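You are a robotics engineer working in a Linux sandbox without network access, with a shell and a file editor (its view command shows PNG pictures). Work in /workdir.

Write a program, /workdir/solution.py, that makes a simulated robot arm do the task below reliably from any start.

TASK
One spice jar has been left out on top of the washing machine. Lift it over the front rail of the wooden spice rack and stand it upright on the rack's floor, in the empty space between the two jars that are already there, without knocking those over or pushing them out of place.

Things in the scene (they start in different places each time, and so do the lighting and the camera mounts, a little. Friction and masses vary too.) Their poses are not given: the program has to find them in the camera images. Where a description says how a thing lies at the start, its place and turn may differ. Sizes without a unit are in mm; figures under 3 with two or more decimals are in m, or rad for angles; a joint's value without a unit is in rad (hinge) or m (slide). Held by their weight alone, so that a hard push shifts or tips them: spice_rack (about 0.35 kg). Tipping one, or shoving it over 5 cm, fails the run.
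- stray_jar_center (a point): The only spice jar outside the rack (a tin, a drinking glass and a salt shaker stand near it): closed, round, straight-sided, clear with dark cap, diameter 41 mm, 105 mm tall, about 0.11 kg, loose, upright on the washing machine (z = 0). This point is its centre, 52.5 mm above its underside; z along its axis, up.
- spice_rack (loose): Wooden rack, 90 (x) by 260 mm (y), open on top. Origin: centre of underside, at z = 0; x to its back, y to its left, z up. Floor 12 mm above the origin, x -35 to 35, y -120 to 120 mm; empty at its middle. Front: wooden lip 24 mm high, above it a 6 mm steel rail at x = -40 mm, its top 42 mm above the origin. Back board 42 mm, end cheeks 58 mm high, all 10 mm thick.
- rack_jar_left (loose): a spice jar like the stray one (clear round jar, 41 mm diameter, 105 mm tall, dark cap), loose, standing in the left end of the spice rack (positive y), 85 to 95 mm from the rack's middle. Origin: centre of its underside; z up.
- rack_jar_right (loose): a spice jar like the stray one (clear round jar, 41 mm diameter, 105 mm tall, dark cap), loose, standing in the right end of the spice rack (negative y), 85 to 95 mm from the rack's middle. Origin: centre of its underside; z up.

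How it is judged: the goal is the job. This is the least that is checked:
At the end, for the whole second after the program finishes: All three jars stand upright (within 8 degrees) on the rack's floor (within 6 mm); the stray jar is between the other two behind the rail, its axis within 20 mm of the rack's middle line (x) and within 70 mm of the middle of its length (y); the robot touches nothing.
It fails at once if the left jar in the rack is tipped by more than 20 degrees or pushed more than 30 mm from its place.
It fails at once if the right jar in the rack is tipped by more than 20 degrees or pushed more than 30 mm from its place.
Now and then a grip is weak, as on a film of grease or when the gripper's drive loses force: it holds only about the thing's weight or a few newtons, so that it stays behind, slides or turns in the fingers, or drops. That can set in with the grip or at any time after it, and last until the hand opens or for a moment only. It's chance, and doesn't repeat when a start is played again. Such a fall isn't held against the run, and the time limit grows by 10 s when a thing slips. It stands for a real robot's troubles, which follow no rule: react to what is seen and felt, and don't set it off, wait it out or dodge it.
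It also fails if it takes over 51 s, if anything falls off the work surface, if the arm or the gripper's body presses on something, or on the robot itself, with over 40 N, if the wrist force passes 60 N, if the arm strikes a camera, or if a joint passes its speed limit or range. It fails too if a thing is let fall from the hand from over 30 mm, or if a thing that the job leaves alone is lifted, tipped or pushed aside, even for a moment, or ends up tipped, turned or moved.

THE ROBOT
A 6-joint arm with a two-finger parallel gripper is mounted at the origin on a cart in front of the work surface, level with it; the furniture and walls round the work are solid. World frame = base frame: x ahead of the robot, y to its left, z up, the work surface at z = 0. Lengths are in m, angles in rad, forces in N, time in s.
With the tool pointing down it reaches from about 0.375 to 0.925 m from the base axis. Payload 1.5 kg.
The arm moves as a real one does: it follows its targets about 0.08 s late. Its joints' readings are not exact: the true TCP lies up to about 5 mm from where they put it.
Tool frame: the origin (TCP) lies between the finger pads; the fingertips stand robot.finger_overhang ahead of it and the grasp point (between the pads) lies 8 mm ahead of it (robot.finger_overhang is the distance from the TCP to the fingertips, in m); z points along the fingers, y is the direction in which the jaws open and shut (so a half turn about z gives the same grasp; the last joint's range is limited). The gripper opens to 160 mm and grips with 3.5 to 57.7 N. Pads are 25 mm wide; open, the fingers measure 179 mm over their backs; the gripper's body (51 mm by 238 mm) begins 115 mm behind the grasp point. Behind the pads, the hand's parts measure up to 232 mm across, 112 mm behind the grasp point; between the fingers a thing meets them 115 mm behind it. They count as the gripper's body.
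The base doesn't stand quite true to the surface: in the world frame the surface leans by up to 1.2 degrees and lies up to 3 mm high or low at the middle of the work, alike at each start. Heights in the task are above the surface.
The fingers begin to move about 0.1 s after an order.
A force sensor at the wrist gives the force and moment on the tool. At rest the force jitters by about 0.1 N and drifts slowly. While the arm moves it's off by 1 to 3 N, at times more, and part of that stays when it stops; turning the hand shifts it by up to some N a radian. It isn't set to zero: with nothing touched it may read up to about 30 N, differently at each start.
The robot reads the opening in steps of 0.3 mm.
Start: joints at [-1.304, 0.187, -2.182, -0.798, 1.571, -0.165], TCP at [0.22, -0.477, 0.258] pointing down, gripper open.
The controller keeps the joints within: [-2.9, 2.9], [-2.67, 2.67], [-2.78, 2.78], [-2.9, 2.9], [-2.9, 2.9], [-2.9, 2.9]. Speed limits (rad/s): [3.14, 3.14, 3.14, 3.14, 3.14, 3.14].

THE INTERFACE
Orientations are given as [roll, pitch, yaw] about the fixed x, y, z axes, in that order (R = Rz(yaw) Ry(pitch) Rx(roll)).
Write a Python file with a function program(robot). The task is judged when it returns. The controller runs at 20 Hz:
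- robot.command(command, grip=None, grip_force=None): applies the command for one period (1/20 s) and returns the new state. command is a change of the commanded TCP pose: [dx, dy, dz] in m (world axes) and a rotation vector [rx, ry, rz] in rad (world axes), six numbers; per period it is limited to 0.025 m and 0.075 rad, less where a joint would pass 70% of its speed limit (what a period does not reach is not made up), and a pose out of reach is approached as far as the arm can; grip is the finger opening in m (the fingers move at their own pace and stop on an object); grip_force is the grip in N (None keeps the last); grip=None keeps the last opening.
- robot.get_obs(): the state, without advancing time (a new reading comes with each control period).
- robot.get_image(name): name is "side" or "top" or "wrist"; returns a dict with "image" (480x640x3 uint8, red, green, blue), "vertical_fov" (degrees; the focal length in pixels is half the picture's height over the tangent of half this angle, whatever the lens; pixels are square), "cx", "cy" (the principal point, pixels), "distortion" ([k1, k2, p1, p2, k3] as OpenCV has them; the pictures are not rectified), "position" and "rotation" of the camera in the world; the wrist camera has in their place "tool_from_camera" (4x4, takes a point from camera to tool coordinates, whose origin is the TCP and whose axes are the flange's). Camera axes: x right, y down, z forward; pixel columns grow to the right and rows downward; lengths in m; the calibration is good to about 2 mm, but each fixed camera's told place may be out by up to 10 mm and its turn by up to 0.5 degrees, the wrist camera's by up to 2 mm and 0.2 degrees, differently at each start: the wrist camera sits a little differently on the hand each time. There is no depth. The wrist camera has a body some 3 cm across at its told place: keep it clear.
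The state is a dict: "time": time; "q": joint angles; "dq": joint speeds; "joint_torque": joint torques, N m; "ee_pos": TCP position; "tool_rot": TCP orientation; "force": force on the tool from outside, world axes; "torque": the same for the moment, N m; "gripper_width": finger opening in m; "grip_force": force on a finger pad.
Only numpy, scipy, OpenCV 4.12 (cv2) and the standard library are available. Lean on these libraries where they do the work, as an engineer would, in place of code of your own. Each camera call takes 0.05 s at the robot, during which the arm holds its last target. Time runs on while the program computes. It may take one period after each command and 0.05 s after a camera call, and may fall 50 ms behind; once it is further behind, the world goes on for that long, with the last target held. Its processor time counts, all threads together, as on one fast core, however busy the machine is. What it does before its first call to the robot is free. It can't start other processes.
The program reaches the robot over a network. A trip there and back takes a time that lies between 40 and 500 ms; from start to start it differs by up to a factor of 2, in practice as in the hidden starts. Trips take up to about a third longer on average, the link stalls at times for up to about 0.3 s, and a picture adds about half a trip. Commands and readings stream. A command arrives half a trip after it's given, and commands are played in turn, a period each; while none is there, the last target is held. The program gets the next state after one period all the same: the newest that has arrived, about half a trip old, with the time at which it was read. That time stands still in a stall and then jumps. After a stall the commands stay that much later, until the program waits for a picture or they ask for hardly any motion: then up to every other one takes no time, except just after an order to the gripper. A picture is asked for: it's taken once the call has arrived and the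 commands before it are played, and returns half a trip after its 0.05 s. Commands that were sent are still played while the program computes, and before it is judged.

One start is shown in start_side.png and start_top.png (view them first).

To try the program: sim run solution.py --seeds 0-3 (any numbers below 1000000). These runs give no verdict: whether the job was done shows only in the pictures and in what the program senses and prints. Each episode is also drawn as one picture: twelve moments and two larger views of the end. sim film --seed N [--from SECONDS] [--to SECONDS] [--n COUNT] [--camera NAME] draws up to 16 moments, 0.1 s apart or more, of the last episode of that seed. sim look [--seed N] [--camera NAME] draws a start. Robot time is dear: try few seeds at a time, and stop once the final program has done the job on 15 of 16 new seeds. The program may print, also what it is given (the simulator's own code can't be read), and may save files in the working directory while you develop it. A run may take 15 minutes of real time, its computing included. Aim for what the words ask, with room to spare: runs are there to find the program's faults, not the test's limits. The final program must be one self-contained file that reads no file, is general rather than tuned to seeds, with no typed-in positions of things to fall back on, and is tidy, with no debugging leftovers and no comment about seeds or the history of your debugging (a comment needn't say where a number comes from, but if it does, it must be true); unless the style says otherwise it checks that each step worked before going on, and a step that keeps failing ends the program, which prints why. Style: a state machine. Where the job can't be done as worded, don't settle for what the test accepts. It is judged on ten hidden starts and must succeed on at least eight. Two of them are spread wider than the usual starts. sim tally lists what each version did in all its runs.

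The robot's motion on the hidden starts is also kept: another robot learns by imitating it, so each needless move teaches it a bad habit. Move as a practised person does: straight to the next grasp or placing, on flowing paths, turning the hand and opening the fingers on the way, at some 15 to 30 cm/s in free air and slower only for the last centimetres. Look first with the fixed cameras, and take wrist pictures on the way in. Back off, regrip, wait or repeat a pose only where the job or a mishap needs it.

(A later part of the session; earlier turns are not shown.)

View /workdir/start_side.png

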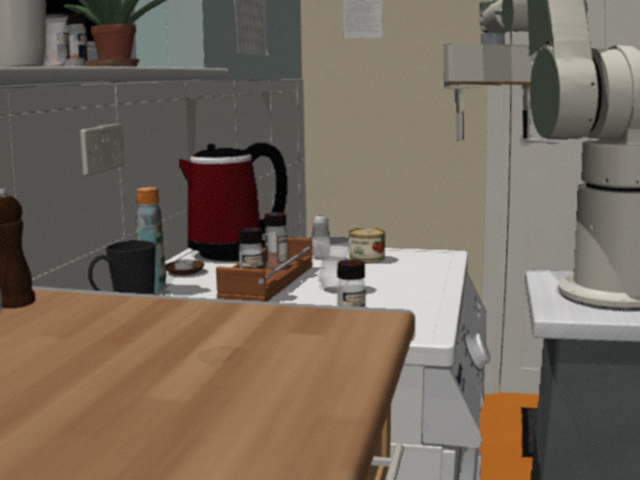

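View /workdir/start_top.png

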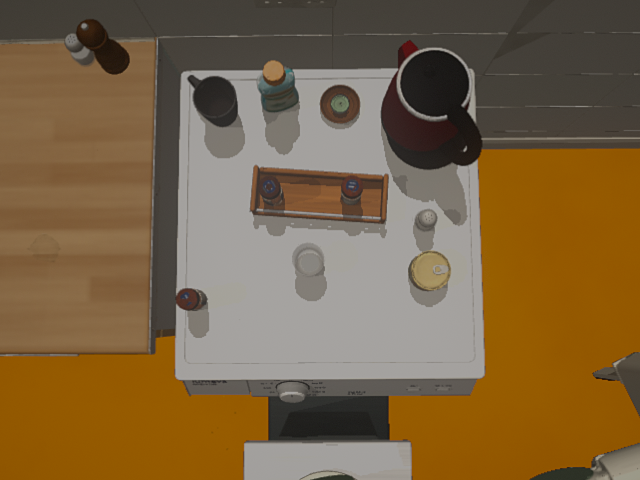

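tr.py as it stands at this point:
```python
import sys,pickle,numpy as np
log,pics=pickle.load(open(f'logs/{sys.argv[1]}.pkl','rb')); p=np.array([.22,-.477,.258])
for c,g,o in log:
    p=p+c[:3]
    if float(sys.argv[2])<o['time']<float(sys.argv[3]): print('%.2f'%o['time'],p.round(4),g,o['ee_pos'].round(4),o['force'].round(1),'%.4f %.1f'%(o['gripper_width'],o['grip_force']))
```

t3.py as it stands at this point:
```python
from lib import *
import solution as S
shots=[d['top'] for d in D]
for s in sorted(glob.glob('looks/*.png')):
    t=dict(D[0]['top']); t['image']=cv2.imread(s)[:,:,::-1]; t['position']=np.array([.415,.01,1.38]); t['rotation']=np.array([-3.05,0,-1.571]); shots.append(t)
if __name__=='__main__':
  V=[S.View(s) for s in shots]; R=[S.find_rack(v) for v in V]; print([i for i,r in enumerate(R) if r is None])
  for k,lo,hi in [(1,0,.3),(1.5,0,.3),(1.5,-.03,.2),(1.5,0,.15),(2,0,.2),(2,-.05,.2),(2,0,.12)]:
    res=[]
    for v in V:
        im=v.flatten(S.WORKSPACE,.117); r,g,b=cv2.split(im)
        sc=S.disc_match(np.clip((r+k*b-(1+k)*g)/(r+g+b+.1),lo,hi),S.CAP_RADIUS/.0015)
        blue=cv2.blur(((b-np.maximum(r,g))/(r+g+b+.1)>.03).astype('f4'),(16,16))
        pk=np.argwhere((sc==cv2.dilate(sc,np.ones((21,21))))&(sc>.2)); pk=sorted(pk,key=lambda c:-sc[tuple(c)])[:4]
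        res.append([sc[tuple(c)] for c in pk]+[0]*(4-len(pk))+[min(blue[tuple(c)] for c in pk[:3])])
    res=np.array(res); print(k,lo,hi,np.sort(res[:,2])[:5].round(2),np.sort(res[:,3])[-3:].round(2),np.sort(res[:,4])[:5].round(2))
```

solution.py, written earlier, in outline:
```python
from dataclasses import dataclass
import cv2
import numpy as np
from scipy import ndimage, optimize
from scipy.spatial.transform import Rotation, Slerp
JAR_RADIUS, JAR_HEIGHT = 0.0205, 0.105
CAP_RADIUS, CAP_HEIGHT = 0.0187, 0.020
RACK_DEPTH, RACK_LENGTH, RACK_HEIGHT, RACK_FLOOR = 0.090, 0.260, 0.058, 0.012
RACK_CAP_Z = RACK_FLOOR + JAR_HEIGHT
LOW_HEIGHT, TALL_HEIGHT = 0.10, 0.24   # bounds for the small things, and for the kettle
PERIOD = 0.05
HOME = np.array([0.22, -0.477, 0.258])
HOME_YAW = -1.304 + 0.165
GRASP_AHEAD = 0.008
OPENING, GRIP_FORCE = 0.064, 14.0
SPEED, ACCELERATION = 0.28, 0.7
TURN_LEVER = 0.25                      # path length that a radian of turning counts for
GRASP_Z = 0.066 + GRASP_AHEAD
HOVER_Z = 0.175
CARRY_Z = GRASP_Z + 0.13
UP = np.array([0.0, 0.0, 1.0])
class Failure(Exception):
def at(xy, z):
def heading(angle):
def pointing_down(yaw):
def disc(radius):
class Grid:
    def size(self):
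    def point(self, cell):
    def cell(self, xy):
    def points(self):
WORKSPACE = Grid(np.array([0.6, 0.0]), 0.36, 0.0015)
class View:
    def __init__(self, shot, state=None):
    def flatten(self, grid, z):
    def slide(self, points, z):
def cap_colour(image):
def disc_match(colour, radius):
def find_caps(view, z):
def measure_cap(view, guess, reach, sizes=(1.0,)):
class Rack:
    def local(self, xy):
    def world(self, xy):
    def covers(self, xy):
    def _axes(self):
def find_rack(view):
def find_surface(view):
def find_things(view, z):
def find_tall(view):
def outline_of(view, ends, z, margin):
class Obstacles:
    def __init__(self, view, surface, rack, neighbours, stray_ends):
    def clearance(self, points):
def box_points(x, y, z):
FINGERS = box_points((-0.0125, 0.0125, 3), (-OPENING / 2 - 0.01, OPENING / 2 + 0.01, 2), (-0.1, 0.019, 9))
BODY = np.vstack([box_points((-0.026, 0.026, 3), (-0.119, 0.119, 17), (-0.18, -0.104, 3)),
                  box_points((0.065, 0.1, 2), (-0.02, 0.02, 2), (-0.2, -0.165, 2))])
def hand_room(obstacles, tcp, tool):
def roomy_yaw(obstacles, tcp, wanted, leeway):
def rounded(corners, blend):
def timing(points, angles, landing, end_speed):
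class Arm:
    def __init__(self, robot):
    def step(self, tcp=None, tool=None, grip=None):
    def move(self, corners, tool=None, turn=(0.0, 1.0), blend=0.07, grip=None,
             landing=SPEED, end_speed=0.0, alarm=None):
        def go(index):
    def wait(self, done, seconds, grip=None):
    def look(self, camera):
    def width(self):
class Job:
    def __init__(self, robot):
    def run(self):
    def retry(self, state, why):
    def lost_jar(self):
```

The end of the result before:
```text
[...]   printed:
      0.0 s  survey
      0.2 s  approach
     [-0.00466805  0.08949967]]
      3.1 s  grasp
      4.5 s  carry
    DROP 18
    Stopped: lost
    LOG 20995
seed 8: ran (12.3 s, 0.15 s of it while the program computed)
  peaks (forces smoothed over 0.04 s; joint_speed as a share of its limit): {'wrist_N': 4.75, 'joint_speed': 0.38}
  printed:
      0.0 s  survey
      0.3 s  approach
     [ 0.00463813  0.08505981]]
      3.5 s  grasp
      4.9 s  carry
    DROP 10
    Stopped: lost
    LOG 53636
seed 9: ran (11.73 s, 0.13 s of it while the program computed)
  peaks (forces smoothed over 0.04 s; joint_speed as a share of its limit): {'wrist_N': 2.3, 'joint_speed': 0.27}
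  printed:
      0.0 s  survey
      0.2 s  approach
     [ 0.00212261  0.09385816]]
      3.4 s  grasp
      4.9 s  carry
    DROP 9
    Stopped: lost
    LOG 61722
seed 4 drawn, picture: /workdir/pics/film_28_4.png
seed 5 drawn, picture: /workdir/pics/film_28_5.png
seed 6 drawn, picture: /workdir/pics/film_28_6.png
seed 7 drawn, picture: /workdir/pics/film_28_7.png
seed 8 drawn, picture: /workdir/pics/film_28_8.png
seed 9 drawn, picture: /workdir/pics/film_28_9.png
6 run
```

```bash
cd /workdir; python3 - <<'E'
import pickle,cv2,numpy as np
rows=[]
for t in '75540 70723 49480 20995 53636 61722'.split():
    log,pics=pickle.load(open(f'logs/{t}.pkl','rb'))
    top=[p for p in pics if p[0]=='top'][-1][1]['image'][100:340,170:490]
    rows.append(np.vstack([pics[2][1]['image'],cv2.resize(top,None,fx=2,fy=2,interpolation=cv2.INTER_CUBIC)])[:,:,::-1])
cv2.imwrite('a.png',np.vstack([np.hstack(rows[:3]),np.hstack(rows[3:])]))
E
python3 tr.py 49480 6.3 8
```

View /workdir/a.png

```text
6.31 [0.5518 0.0906 0.1982] None [0.5192 0.0772 0.1521] [-2.3  7.   0.5] 0.0406 14.0
6.35 [0.5587 0.0935 0.2007] None [0.52   0.0778 0.159 ] [-2.8  7.6  0.7] 0.0406 14.0
6.41 [0.5662 0.0968 0.2025] None [0.522  0.0789 0.1678] [-2.5  7.6 -0.3] 0.0406 14.0
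6.46 [0.5748 0.1006 0.2037] None [0.5251 0.0802 0.1752] [-2.5  6.9 -0.3] 0.0406 14.0
6.49 [0.5836 0.1044 0.204 ] 0.043 [0.5278 0.0814 0.1799] [-2.5  7.8  0.2] 0.0406 14.0
6.54 [0.5934 0.1087 0.204 ] 0.043 [0.5323 0.0832 0.186 ] [-2.4  6.7  0.6] 0.0406 14.0
6.60 [0.6048 0.1136 0.204 ] 0.043 [0.5384 0.086  0.1919] [-2.5  6.1 -0.3] 0.0406 14.0
6.65 [0.6163 0.1186 0.204 ] 0.043 [0.5449 0.0888 0.1963] [-2.9  7.2 -0.4] 0.0406 14.0
6.69 [0.6264 0.123  0.204 ] 0.043 [0.5508 0.0912 0.1996] [-1.7  7.1  0.7] 0.0406 14.0
6.76 [0.6348 0.1266 0.204 ] 0.043 [0.5606 0.0954 0.2031] [-1.6  7.3  0. ] 0.0406 14.0
6.81 [0.6418 0.1297 0.204 ] 0.0 [0.5682 0.0989 0.2042] [-1.6  7.   1.3] 0.0406 14.0
6.85 [0.6472 0.132  0.204 ] None [0.5752 0.102  0.2045] [-2.5  7.5  0.7] 0.0406 14.0
6.90 [0.651  0.1337 0.204 ] None [0.5843 0.1059 0.2046] [-2.6  6.   1.1] 0.0418 0.0
6.96 [0.6532 0.1346 0.204 ] None [0.5962 0.1111 0.2043] [-2.5  7.   2. ] 0.0427 0.0
7.00 [0.6541 0.135  0.204 ] None [0.6055 0.1152 0.2039] [-2.9  6.9  1.1] 0.0427 0.0
7.54 [0.6542 0.1351 0.2032] None [0.6522 0.1354 0.2029] [-1.7  7.1  0.6] 0.0006 0.0
7.60 [0.6544 0.1351 0.2008] None [0.6525 0.1353 0.2032] [-1.9  6.9  0.7] 0.0006 0.0
7.63 [0.6548 0.1353 0.1967] None [0.6528 0.1353 0.2035] [-1.5  7.1  1.1] 0.0006 0.0
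7.65 [0.6553 0.1354 0.191 ] None [0.653  0.1353 0.2036] [-1.6  7.2  1.1] 0.0006 0.0
7.75 [0.6558 0.1355 0.1837] None [0.6535 0.1354 0.2039] [-1.6  7.5  1.1] 0.0006 0.0
7.80 [0.6561 0.1357 0.1748] None [0.6535 0.1353 0.2038] [-1.9  7.3  1.1] 0.0006 0.0
7.85 [0.6563 0.1357 0.1642] None [0.6536 0.1354 0.2035] [-2.   7.7  1.4] 0.0006 0.0
7.90 [0.6563 0.1357 0.1528] None [0.6542 0.1355 0.2025] [-2.1  7.1  1.8] 0.0006 0.0
7.93 [0.6563 0.1357 0.143 ] None [0.6549 0.1355 0.2013] [-1.7  7.2  2.1] 0.0006 0.0
```

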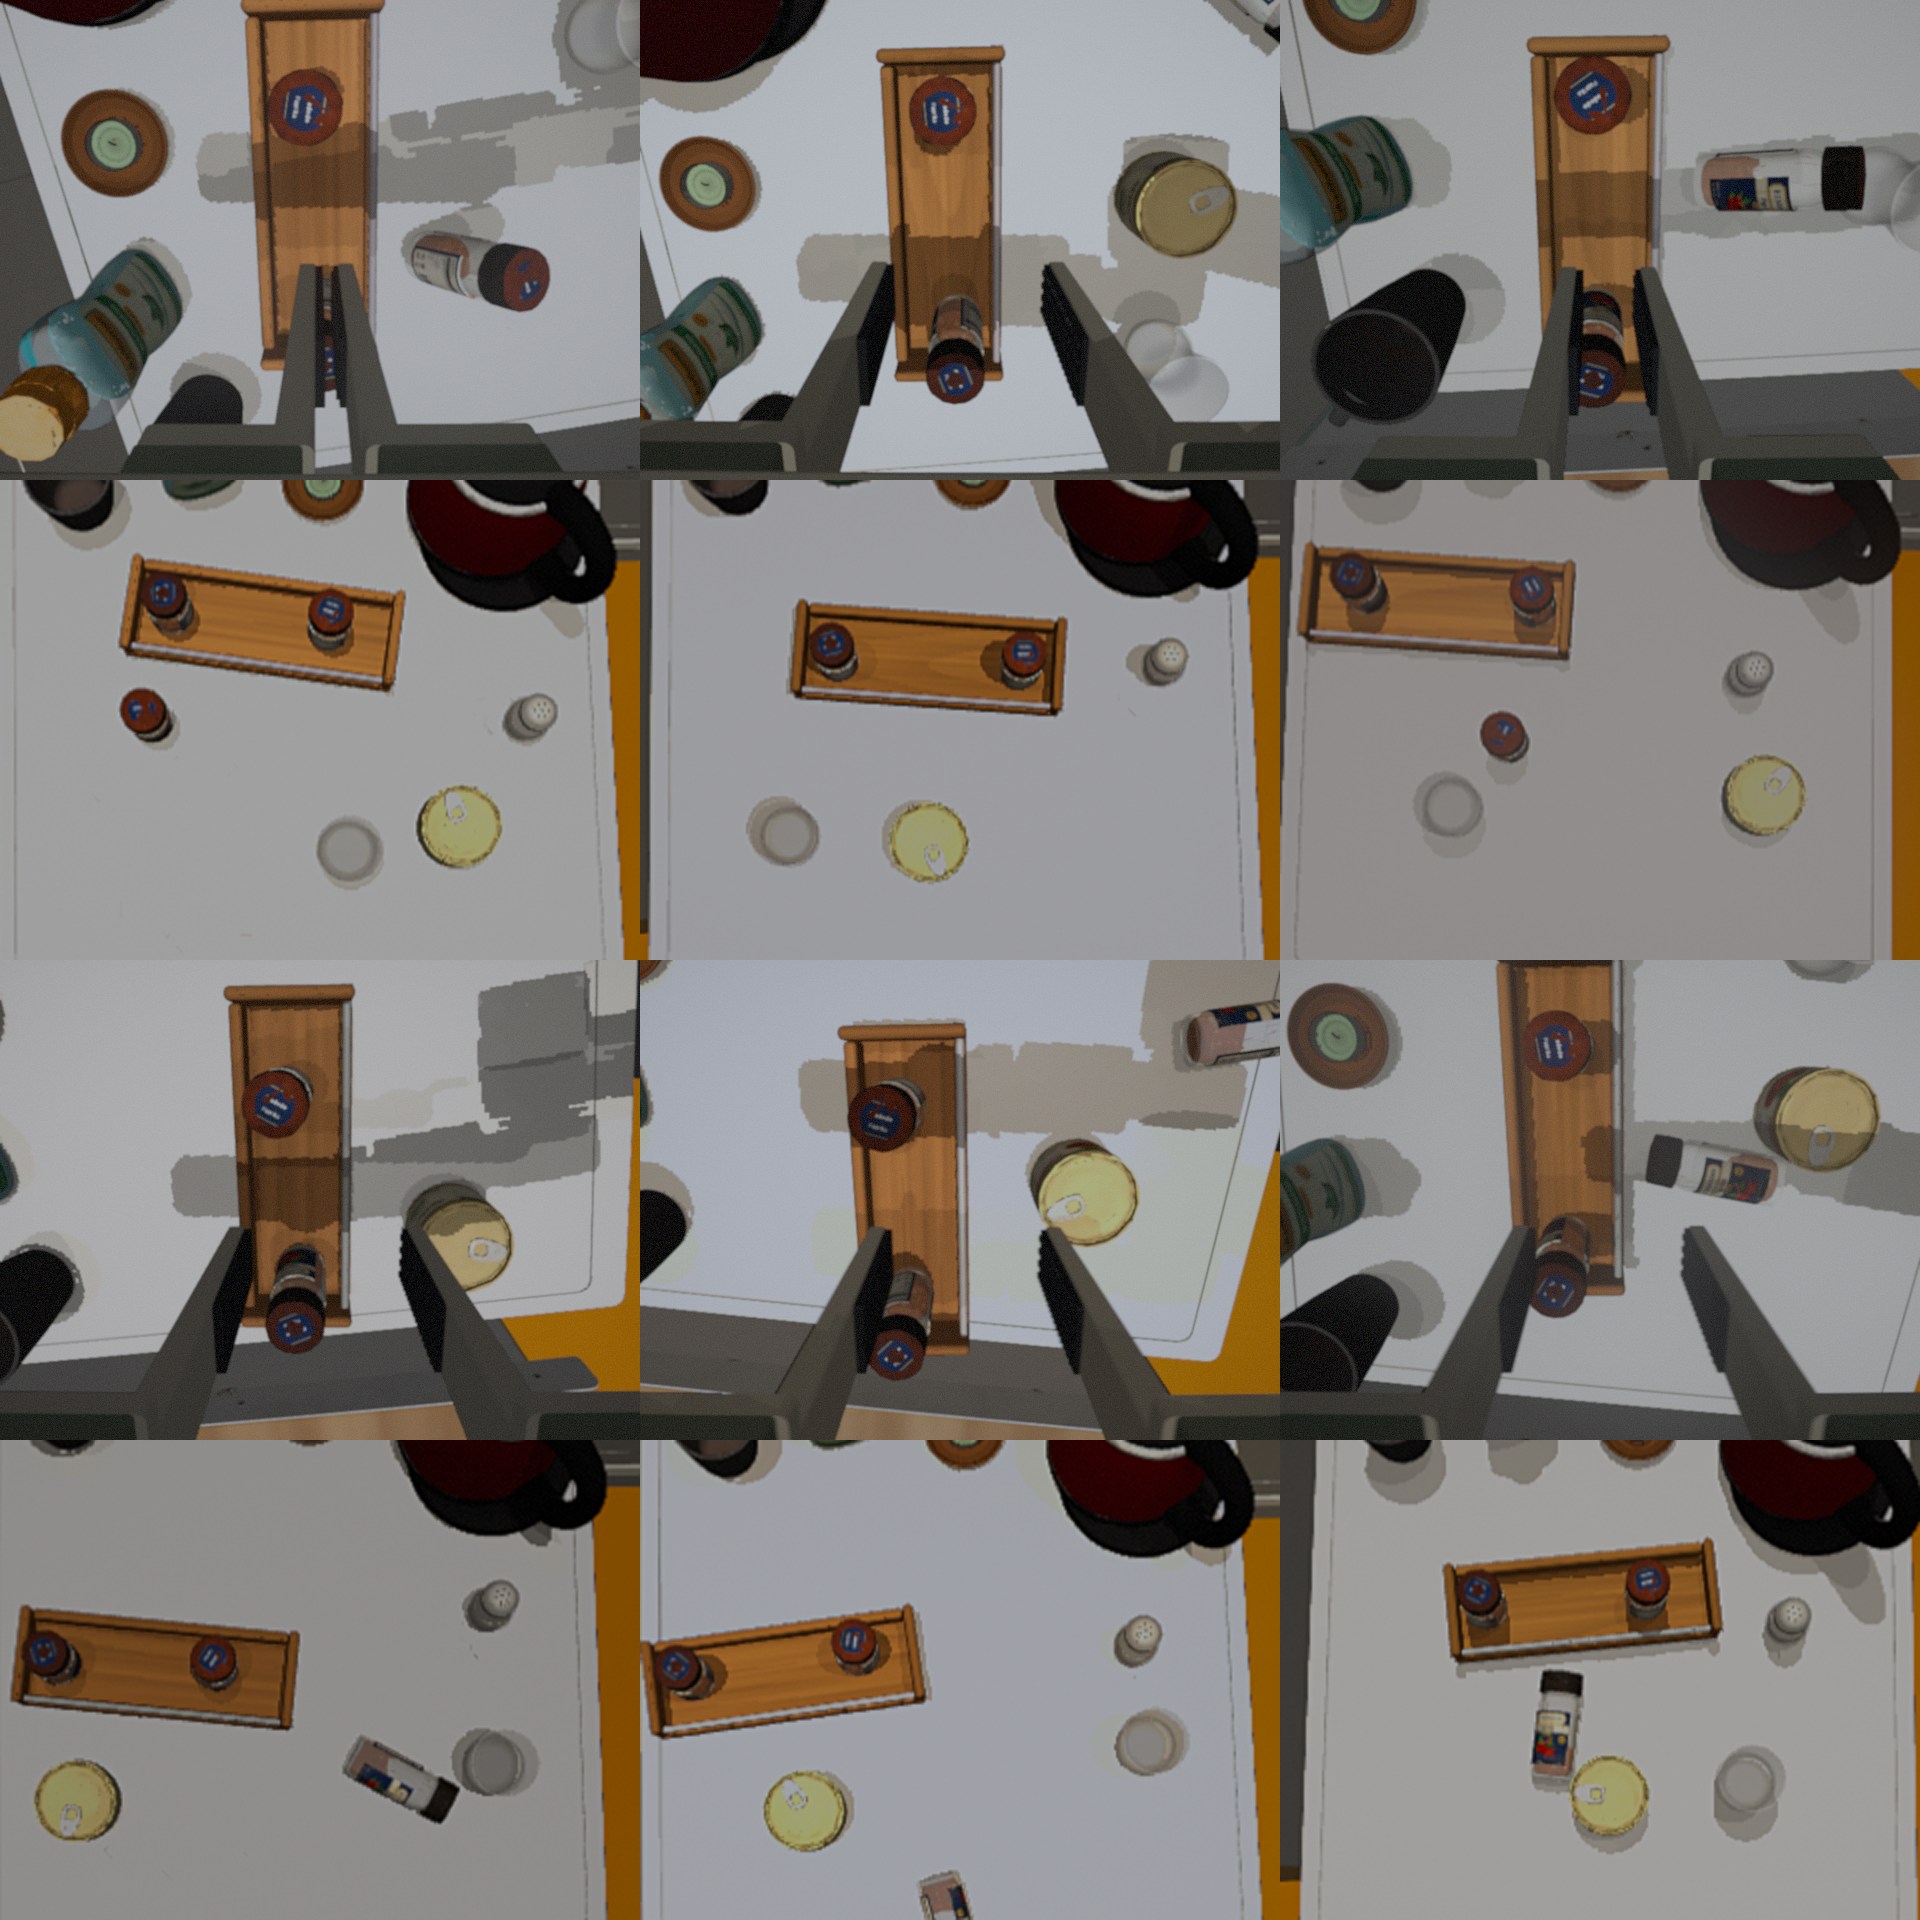

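```bash
cd /workdir; cat > kin.py <<'E'
import pickle,glob,numpy as np
from scipy.spatial.transform import Rotation as Ro
from scipy.optimize import least_squares
O=[o for c,o in pickle.load(open('w/0.pkl','rb'))[0]][::3]+[o for f in glob.glob('logs/*')[:4] for c,g,o in pickle.load(open(f,'rb'))[0][::10]]
def fk(q,P,full=False):
    h,a,b,d,e,t,s=P; z=Ro.from_rotvec([0,0,q[0]]); Y=lambda x:Ro.from_rotvec([0,x,0])
    p0=np.array([0,0,h]); p1=p0+(z*Y(q[1])).apply([0,0,a]); p2=p1+(z*Y(q[1]-q[2])).apply([0,0,b])+z.apply([0,d,0])
    R4=z*Y(q[1]-q[2]+q[3]); p3=p2+R4.apply([0,0,e]); tz=R4.apply([np.sin(q[4]),SG*np.cos(q[4]),0]); 
    return (p1,p2,p3) if full else (p3+t*tz,tz)
for SG in (1,-1):
    r=least_squares(lambda P:np.concatenate([np.r_[fk(o['q'],P)[0]-o['ee_pos'],fk(o['q'],P)[1]-Ro.from_euler('xyz',o['tool_rot']).apply([0,0,1])] for o in O]),[.3,.4,.4,.08,.2,.3,0]); print(SG,r.x.round(4),np.abs(r.fun).max())
E
python3 kin.py
cat > t5.py <<'E'
import solution as S,pickle,cv2,numpy as np
from solution import *
def feats(view,grid):
    image=view.flatten(grid,JAR_RADIUS)
    light=np.log(image.sum(2)+.05)
    relief=cv2.morphologyEx(light,cv2.MORPH_CLOSE,disc(4))-cv2.morphologyEx(light,cv2.MORPH_OPEN,disc(4))
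    return np.hstack([np.clip(image[...,::-1]*200,0,255),np.dstack([np.clip(relief*1500,0,255)]*3),np.dstack([np.clip((.6-image.max(2))/.3,0,1)*255]*3)]).astype('u1')
out=[]
for t,i,c in [('20995',3,(.45,-.1)),('61722',3,(.5,.05)),('53636',3,(.35,0)),('49480',2,(.53,.09)),('61722',2,(.52,.05))]:
    log,pics=pickle.load(open(f'logs/{t}.pkl','rb')); v=View(pics[i][1],pics[i][2])
    out.append(cv2.resize(feats(v,Grid(np.array(c),.12,.0015)),None,fx=2,fy=2))
cv2.imwrite('a.png',np.vstack(out))
from t3 import shots
ims=[]
for s in shots[16:76]:
    v=View(s); image=v.flatten(WORKSPACE,.05); light=np.log(image.sum(2)+.05)
    relief=cv2.morphologyEx(light,cv2.MORPH_CLOSE,disc(4))-cv2.morphologyEx(light,cv2.MORPH_OPEN,disc(4))
    m=cv2.morphologyEx((relief>.04).astype('u1'),cv2.MORPH_OPEN,disc(1))
    im=np.clip(image[...,::-1]*200,0,255).astype('u1'); im[m>0,:2]=0
    ims.append(im[270:70:-1,410:78:-1])
cv2.imwrite('b.png',np.vstack([np.hstack(ims[i*6:i*6+6]) for i in range(10)]))
E
python3 t5.py
```

View /workdir/a.png

View /workdir/b.png

```text
1 [0.1    0.4298 0.2993 0.1011 0.2156 0.0491 0.    ] 0.6493585244763578
-1 [0.3396 0.4205 0.3339 0.0863 0.2065 0.2562 0.    ] 9.036549759346146e-10
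```

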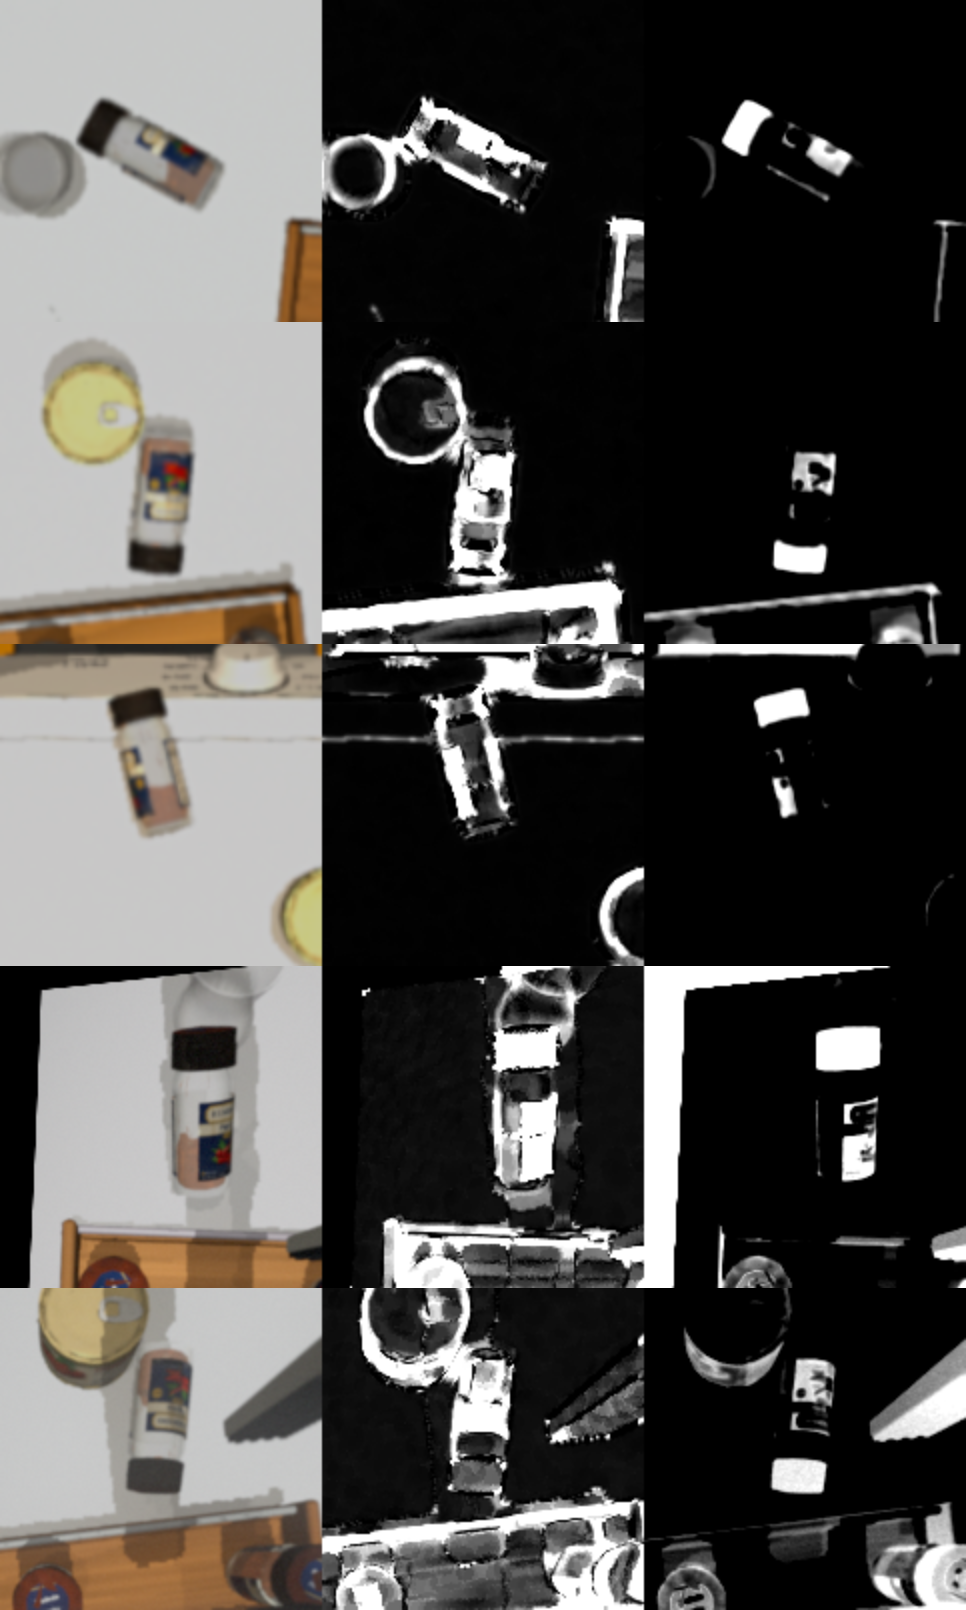

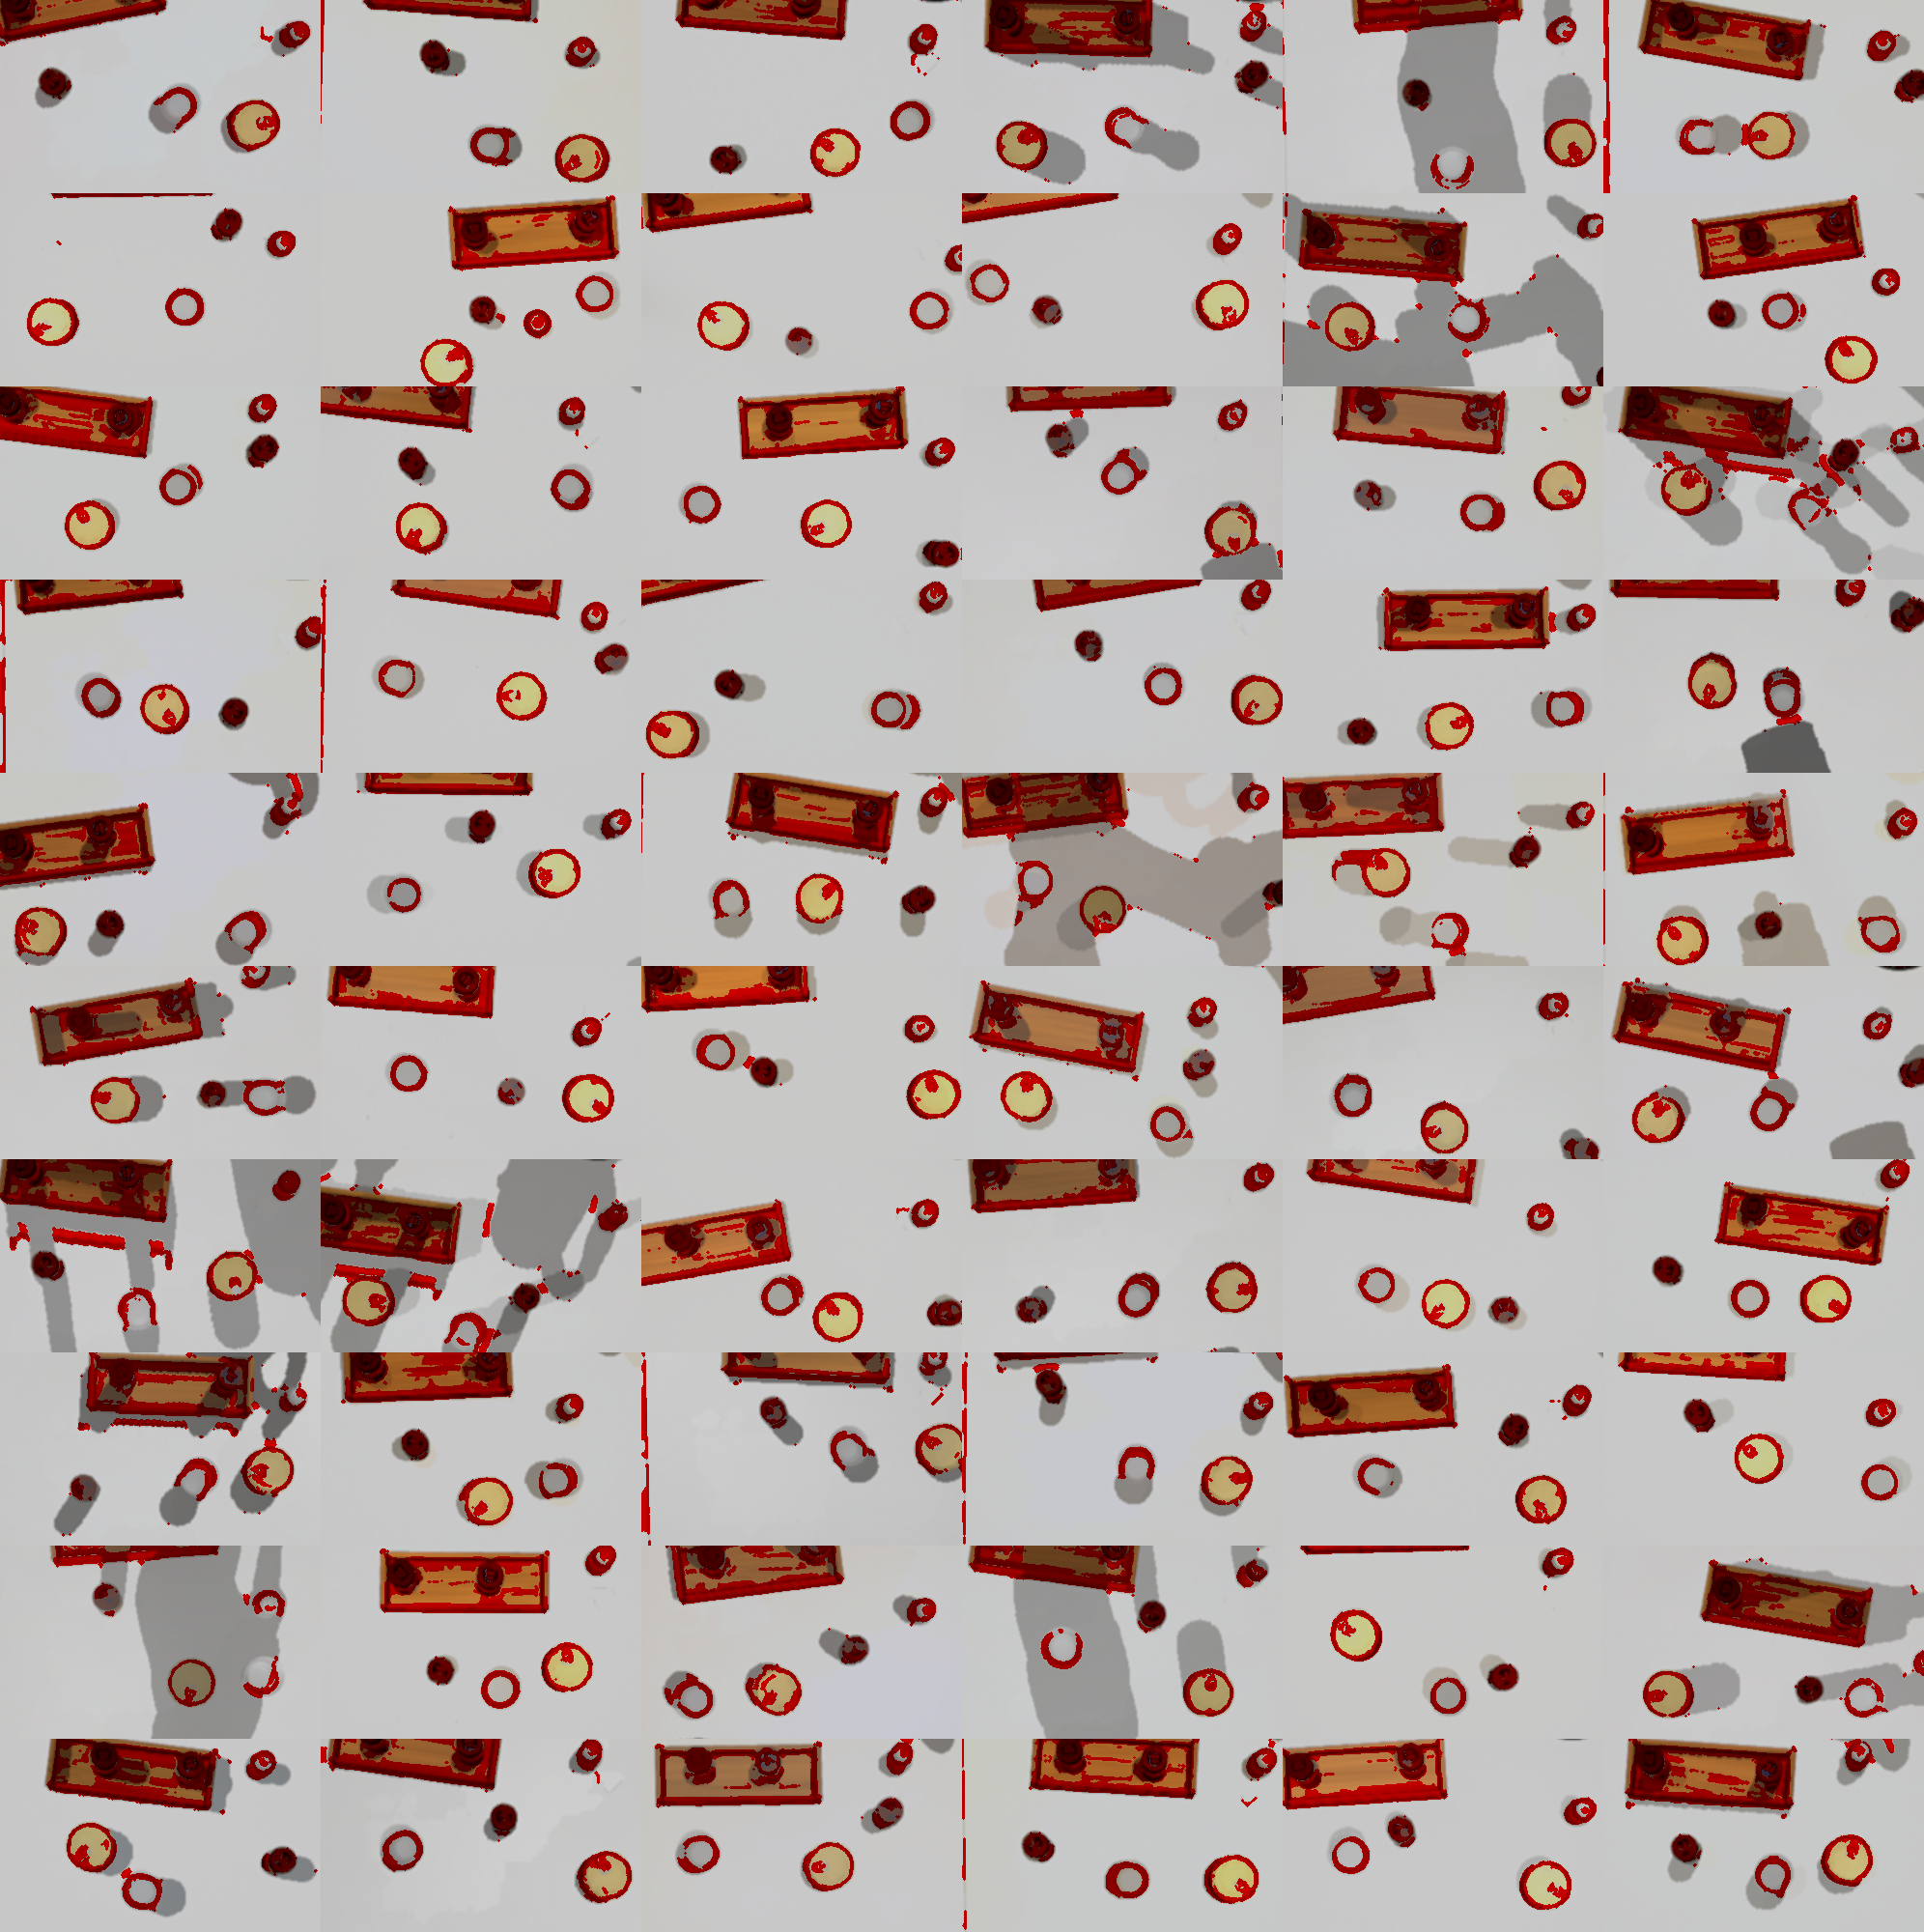

